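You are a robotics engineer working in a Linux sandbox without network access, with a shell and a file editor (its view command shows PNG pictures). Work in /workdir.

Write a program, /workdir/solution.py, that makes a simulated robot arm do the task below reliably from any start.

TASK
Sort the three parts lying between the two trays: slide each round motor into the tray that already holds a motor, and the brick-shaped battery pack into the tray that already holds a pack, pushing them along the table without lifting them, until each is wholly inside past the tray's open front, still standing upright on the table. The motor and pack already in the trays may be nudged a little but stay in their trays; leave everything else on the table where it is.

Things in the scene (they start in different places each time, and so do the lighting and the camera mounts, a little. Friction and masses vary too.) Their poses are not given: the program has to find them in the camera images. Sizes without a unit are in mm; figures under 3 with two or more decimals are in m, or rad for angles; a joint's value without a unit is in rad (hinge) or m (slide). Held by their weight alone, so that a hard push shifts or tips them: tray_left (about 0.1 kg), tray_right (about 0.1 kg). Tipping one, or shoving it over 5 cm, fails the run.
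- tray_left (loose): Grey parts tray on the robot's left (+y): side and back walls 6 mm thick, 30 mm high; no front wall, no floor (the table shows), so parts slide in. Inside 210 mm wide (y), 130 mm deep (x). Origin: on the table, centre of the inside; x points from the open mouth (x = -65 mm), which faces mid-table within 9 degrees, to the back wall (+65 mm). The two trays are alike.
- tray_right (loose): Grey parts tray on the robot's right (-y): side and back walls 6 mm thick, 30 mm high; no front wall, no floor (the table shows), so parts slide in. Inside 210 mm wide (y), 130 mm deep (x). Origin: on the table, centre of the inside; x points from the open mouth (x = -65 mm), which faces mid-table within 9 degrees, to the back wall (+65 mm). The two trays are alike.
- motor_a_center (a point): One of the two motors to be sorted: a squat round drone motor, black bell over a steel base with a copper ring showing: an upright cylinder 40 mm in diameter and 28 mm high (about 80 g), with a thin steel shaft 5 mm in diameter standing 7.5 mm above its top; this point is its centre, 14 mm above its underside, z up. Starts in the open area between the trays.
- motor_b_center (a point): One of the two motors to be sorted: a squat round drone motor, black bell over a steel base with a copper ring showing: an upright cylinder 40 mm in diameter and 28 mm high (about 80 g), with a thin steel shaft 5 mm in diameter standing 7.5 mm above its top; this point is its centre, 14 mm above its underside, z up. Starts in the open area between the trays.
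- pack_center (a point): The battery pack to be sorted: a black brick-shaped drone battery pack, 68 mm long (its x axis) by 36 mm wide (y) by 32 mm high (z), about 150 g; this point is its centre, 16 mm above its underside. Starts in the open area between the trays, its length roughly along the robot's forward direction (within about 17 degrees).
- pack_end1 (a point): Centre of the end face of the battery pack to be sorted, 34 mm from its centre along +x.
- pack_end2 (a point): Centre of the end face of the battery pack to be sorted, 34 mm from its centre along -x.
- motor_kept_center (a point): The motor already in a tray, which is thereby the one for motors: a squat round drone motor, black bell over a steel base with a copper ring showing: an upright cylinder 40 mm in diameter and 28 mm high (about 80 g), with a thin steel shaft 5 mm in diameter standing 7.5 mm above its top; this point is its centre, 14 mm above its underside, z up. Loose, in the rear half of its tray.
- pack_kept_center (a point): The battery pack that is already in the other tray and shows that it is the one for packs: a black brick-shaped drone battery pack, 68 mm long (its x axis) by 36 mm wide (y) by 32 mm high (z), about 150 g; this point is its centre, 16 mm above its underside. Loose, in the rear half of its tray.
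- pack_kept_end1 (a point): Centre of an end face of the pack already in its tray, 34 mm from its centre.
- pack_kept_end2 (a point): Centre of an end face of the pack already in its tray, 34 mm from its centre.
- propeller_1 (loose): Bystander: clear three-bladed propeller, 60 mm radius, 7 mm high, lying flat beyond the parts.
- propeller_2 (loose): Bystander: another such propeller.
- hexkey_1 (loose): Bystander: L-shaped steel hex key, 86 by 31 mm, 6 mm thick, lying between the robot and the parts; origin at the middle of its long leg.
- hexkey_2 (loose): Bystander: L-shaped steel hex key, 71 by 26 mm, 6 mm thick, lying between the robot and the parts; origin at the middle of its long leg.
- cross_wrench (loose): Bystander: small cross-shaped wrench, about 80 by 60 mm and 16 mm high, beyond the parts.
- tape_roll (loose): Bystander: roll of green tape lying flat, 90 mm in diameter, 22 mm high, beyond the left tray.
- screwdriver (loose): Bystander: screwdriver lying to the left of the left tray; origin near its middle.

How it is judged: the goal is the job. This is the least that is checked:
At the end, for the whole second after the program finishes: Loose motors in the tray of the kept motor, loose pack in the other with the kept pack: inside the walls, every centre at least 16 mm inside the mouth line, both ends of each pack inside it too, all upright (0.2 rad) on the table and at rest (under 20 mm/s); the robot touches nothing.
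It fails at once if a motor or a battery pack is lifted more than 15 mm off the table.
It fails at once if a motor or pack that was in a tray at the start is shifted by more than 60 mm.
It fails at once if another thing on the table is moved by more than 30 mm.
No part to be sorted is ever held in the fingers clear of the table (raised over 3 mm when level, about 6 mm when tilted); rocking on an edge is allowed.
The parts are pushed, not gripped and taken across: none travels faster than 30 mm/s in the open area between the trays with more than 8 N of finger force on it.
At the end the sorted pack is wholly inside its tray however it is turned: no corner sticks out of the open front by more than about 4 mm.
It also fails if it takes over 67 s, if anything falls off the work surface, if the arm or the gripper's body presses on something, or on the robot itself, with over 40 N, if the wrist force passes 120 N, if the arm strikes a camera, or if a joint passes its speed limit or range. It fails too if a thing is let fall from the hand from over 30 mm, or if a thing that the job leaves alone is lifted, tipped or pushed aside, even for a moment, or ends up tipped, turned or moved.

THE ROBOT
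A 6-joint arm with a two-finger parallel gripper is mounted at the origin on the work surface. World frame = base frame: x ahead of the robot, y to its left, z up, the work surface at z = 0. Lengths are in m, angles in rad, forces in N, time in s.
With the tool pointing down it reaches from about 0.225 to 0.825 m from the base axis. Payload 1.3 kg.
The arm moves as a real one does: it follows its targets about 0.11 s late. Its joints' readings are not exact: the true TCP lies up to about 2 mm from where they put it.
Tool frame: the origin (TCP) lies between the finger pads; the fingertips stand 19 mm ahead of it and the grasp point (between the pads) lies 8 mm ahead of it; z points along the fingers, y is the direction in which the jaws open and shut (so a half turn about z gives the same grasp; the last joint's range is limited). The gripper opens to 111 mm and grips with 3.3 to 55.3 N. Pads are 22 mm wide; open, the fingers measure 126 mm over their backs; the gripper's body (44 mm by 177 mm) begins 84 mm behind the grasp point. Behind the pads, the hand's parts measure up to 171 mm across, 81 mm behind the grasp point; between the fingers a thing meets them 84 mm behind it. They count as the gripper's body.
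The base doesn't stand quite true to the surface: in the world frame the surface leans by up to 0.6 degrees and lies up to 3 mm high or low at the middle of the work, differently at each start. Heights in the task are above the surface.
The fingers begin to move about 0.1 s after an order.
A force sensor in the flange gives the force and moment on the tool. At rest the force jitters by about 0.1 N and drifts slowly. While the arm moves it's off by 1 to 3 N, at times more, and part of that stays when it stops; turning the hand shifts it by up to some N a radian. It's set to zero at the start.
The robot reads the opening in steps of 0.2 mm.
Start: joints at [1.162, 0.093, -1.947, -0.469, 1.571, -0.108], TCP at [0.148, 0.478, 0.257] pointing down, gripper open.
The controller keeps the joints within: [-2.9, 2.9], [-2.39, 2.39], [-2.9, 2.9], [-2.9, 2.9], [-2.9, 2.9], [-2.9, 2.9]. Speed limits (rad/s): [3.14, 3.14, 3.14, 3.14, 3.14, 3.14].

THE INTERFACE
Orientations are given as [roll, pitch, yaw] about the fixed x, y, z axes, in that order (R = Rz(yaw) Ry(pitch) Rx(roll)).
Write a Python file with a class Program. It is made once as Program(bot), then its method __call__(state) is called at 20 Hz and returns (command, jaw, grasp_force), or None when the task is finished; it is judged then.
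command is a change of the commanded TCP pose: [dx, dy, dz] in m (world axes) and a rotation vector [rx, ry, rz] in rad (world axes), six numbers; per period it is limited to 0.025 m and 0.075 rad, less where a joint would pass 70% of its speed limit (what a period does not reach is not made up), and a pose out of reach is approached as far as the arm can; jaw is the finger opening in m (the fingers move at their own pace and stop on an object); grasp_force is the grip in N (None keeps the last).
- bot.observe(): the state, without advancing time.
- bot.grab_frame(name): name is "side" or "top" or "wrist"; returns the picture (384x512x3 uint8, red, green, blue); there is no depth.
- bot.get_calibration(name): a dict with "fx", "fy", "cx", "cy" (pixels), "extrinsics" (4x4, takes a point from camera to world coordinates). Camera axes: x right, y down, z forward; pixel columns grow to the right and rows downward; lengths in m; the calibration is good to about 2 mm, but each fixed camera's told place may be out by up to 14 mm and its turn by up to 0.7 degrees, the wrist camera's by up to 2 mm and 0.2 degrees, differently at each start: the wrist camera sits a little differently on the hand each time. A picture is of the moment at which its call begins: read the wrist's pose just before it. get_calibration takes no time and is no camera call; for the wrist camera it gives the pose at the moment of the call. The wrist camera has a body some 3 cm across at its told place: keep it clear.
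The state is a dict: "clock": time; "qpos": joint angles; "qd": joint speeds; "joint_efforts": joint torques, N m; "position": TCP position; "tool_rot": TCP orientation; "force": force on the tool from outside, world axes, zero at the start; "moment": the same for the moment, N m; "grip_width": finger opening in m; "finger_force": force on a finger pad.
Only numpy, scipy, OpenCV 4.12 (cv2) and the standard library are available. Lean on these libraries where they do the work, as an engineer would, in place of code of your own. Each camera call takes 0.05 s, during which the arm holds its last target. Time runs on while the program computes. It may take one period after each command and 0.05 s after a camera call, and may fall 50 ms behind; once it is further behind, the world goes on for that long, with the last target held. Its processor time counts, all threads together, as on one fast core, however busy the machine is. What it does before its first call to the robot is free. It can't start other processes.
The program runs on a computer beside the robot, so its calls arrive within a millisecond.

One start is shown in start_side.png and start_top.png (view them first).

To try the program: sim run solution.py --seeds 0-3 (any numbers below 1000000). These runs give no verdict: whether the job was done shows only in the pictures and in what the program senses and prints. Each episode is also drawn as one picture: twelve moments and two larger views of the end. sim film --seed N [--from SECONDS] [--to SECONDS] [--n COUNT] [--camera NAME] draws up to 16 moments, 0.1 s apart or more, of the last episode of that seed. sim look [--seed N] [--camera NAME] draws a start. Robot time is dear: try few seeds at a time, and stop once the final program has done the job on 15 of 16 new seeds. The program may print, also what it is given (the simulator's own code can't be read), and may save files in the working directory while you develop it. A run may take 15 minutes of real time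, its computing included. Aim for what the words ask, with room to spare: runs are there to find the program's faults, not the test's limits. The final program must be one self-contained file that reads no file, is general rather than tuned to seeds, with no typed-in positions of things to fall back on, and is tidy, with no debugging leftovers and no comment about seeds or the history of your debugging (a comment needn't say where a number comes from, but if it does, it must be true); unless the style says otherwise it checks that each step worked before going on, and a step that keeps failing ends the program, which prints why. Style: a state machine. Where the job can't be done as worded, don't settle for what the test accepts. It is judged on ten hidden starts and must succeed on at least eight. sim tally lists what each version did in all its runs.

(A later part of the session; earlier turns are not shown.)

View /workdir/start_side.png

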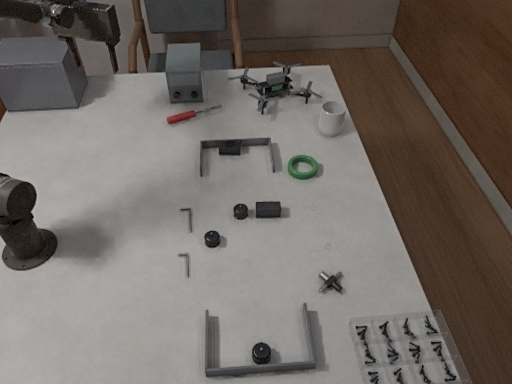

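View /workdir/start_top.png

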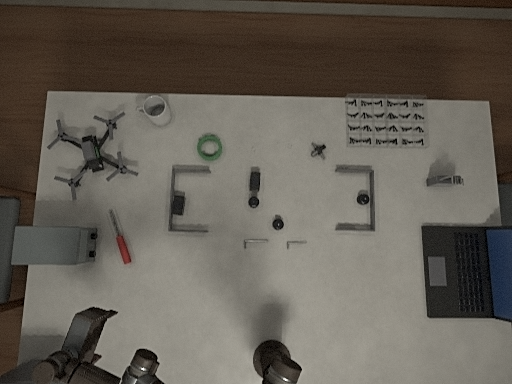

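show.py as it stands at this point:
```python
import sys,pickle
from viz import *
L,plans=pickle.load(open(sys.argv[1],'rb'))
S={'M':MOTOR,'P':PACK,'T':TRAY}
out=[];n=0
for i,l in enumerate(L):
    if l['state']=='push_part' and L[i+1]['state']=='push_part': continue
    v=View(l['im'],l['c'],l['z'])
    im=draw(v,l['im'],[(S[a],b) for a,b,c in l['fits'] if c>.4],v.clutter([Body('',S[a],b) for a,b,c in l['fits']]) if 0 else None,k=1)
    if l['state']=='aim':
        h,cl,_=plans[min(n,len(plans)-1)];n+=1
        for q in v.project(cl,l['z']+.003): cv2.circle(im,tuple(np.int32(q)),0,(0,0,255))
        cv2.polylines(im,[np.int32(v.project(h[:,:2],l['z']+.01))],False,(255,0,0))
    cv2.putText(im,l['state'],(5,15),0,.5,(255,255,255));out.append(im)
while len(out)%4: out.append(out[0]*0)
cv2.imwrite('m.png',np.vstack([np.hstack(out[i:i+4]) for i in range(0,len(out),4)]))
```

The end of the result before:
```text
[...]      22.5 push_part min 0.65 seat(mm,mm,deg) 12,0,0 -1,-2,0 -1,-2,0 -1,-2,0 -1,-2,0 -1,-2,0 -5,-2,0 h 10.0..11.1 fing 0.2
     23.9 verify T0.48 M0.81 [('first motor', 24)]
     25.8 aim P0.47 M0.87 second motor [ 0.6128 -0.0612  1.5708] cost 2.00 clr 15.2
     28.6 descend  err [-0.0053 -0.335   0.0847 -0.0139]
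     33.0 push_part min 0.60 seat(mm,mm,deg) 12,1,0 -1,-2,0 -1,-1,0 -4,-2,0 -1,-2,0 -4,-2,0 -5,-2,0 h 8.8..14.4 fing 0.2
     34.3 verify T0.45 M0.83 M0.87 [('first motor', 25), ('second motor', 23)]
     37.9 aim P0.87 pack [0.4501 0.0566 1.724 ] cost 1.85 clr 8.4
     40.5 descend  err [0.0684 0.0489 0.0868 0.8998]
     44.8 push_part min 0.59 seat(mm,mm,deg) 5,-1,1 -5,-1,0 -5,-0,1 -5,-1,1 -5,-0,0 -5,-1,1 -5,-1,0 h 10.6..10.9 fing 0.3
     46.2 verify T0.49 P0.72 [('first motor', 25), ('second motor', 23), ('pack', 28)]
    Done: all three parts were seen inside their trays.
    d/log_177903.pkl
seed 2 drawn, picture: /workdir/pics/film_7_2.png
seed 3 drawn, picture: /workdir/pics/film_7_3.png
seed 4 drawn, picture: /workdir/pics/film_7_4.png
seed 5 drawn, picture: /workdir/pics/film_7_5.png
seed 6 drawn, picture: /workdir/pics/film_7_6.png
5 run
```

```bash
cd /workdir; sed -i 's/if c>.4\]/if c>.4 or a=="T"]/' show.py; python3 show.py d/log_177372.pkl; cp m.png m2.png; python3 show.py d/log_177903.pkl
```

View /workdir/m2.png

View /workdir/m.png

```text
Traceback (most recent call last):
  File "/workdir/show.py", line 7, in <module>
    if l['state']=='push_part' and L[i+1]['state']=='push_part': continue
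       ~^^^^^^^^^
KeyError: 'state'
```

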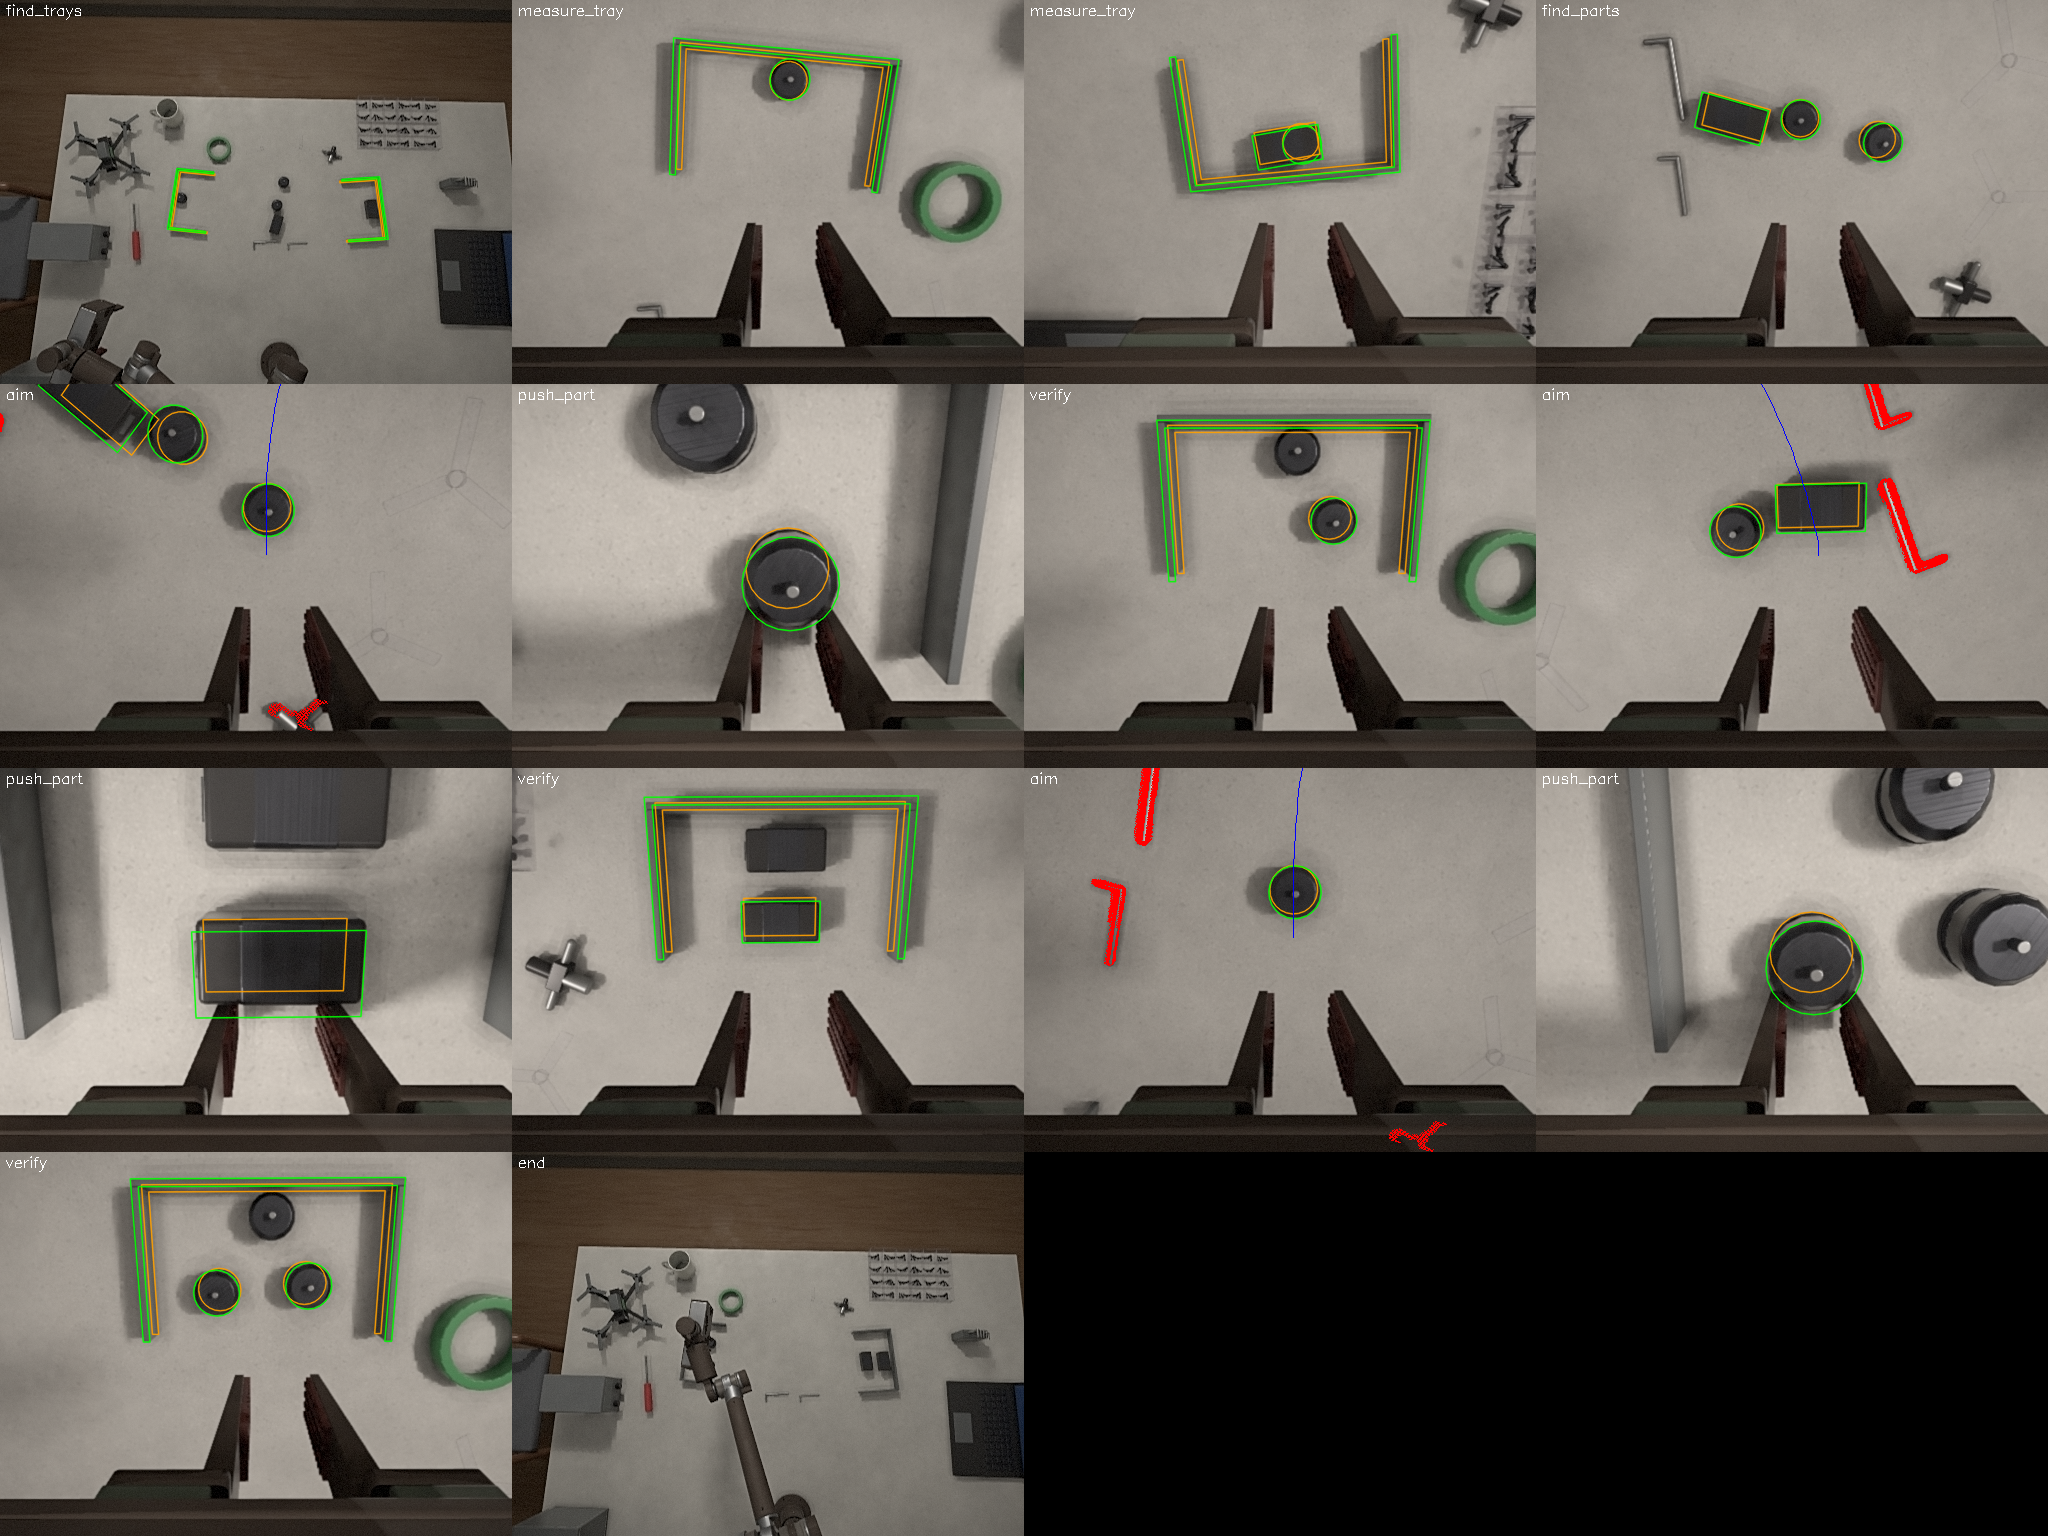

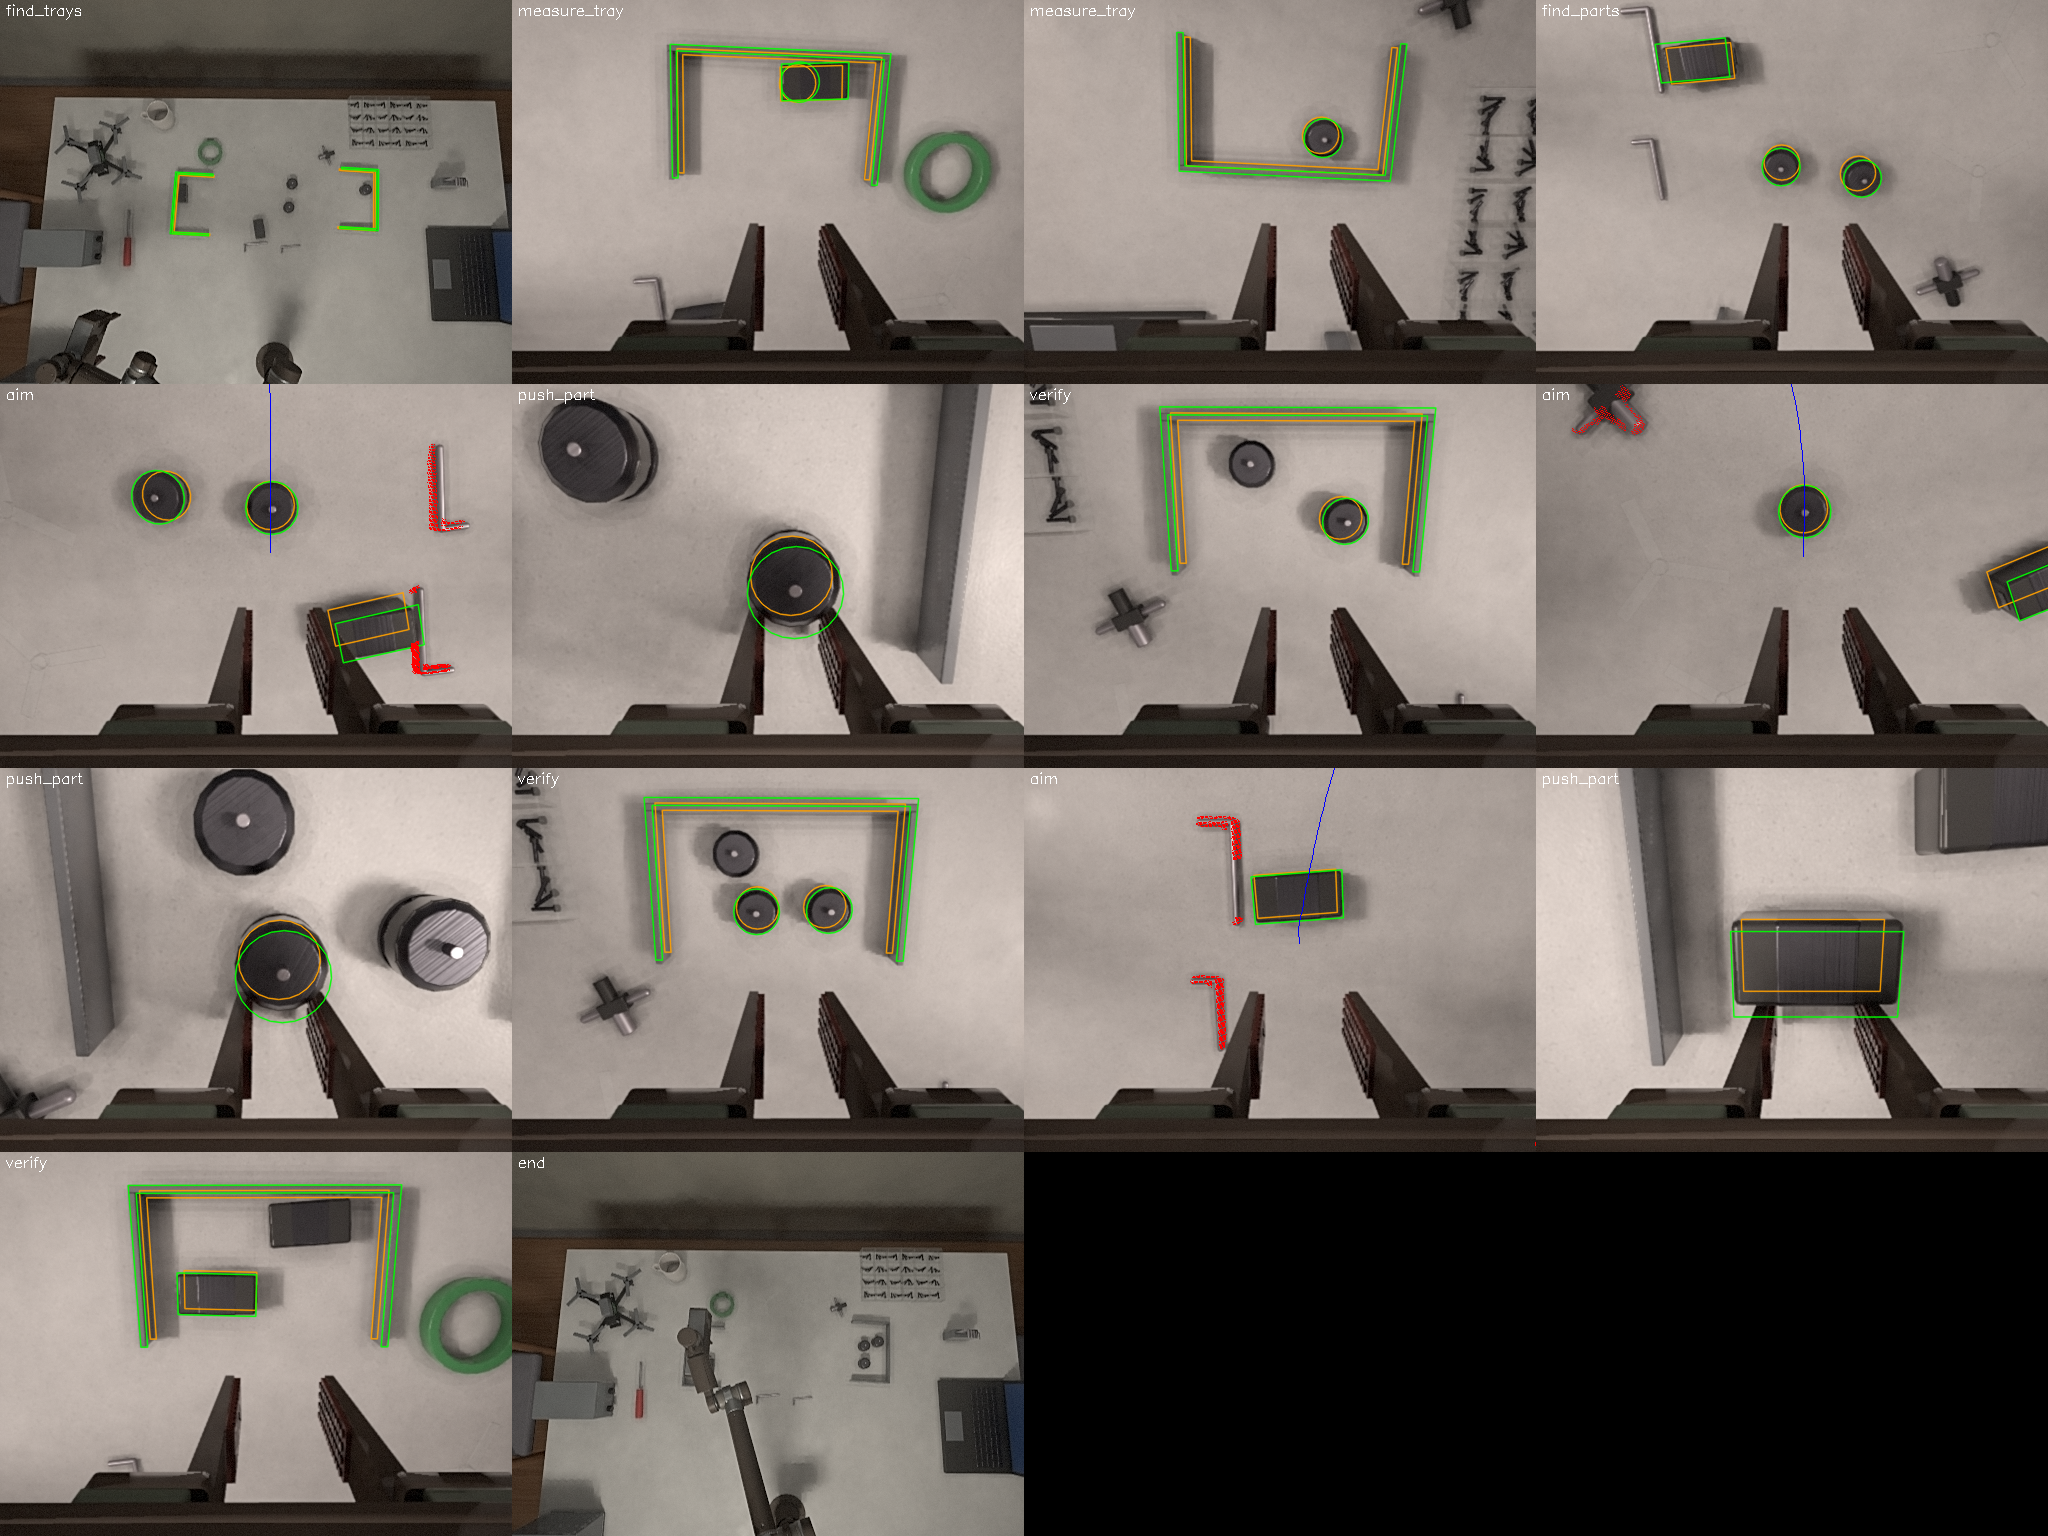

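```bash
cd /workdir; sed -i "s/^S=/for l in L: l.setdefault('state','?')\nS=/" show.py; python3 show.py d/log_177372.pkl
```

View /workdir/m.png

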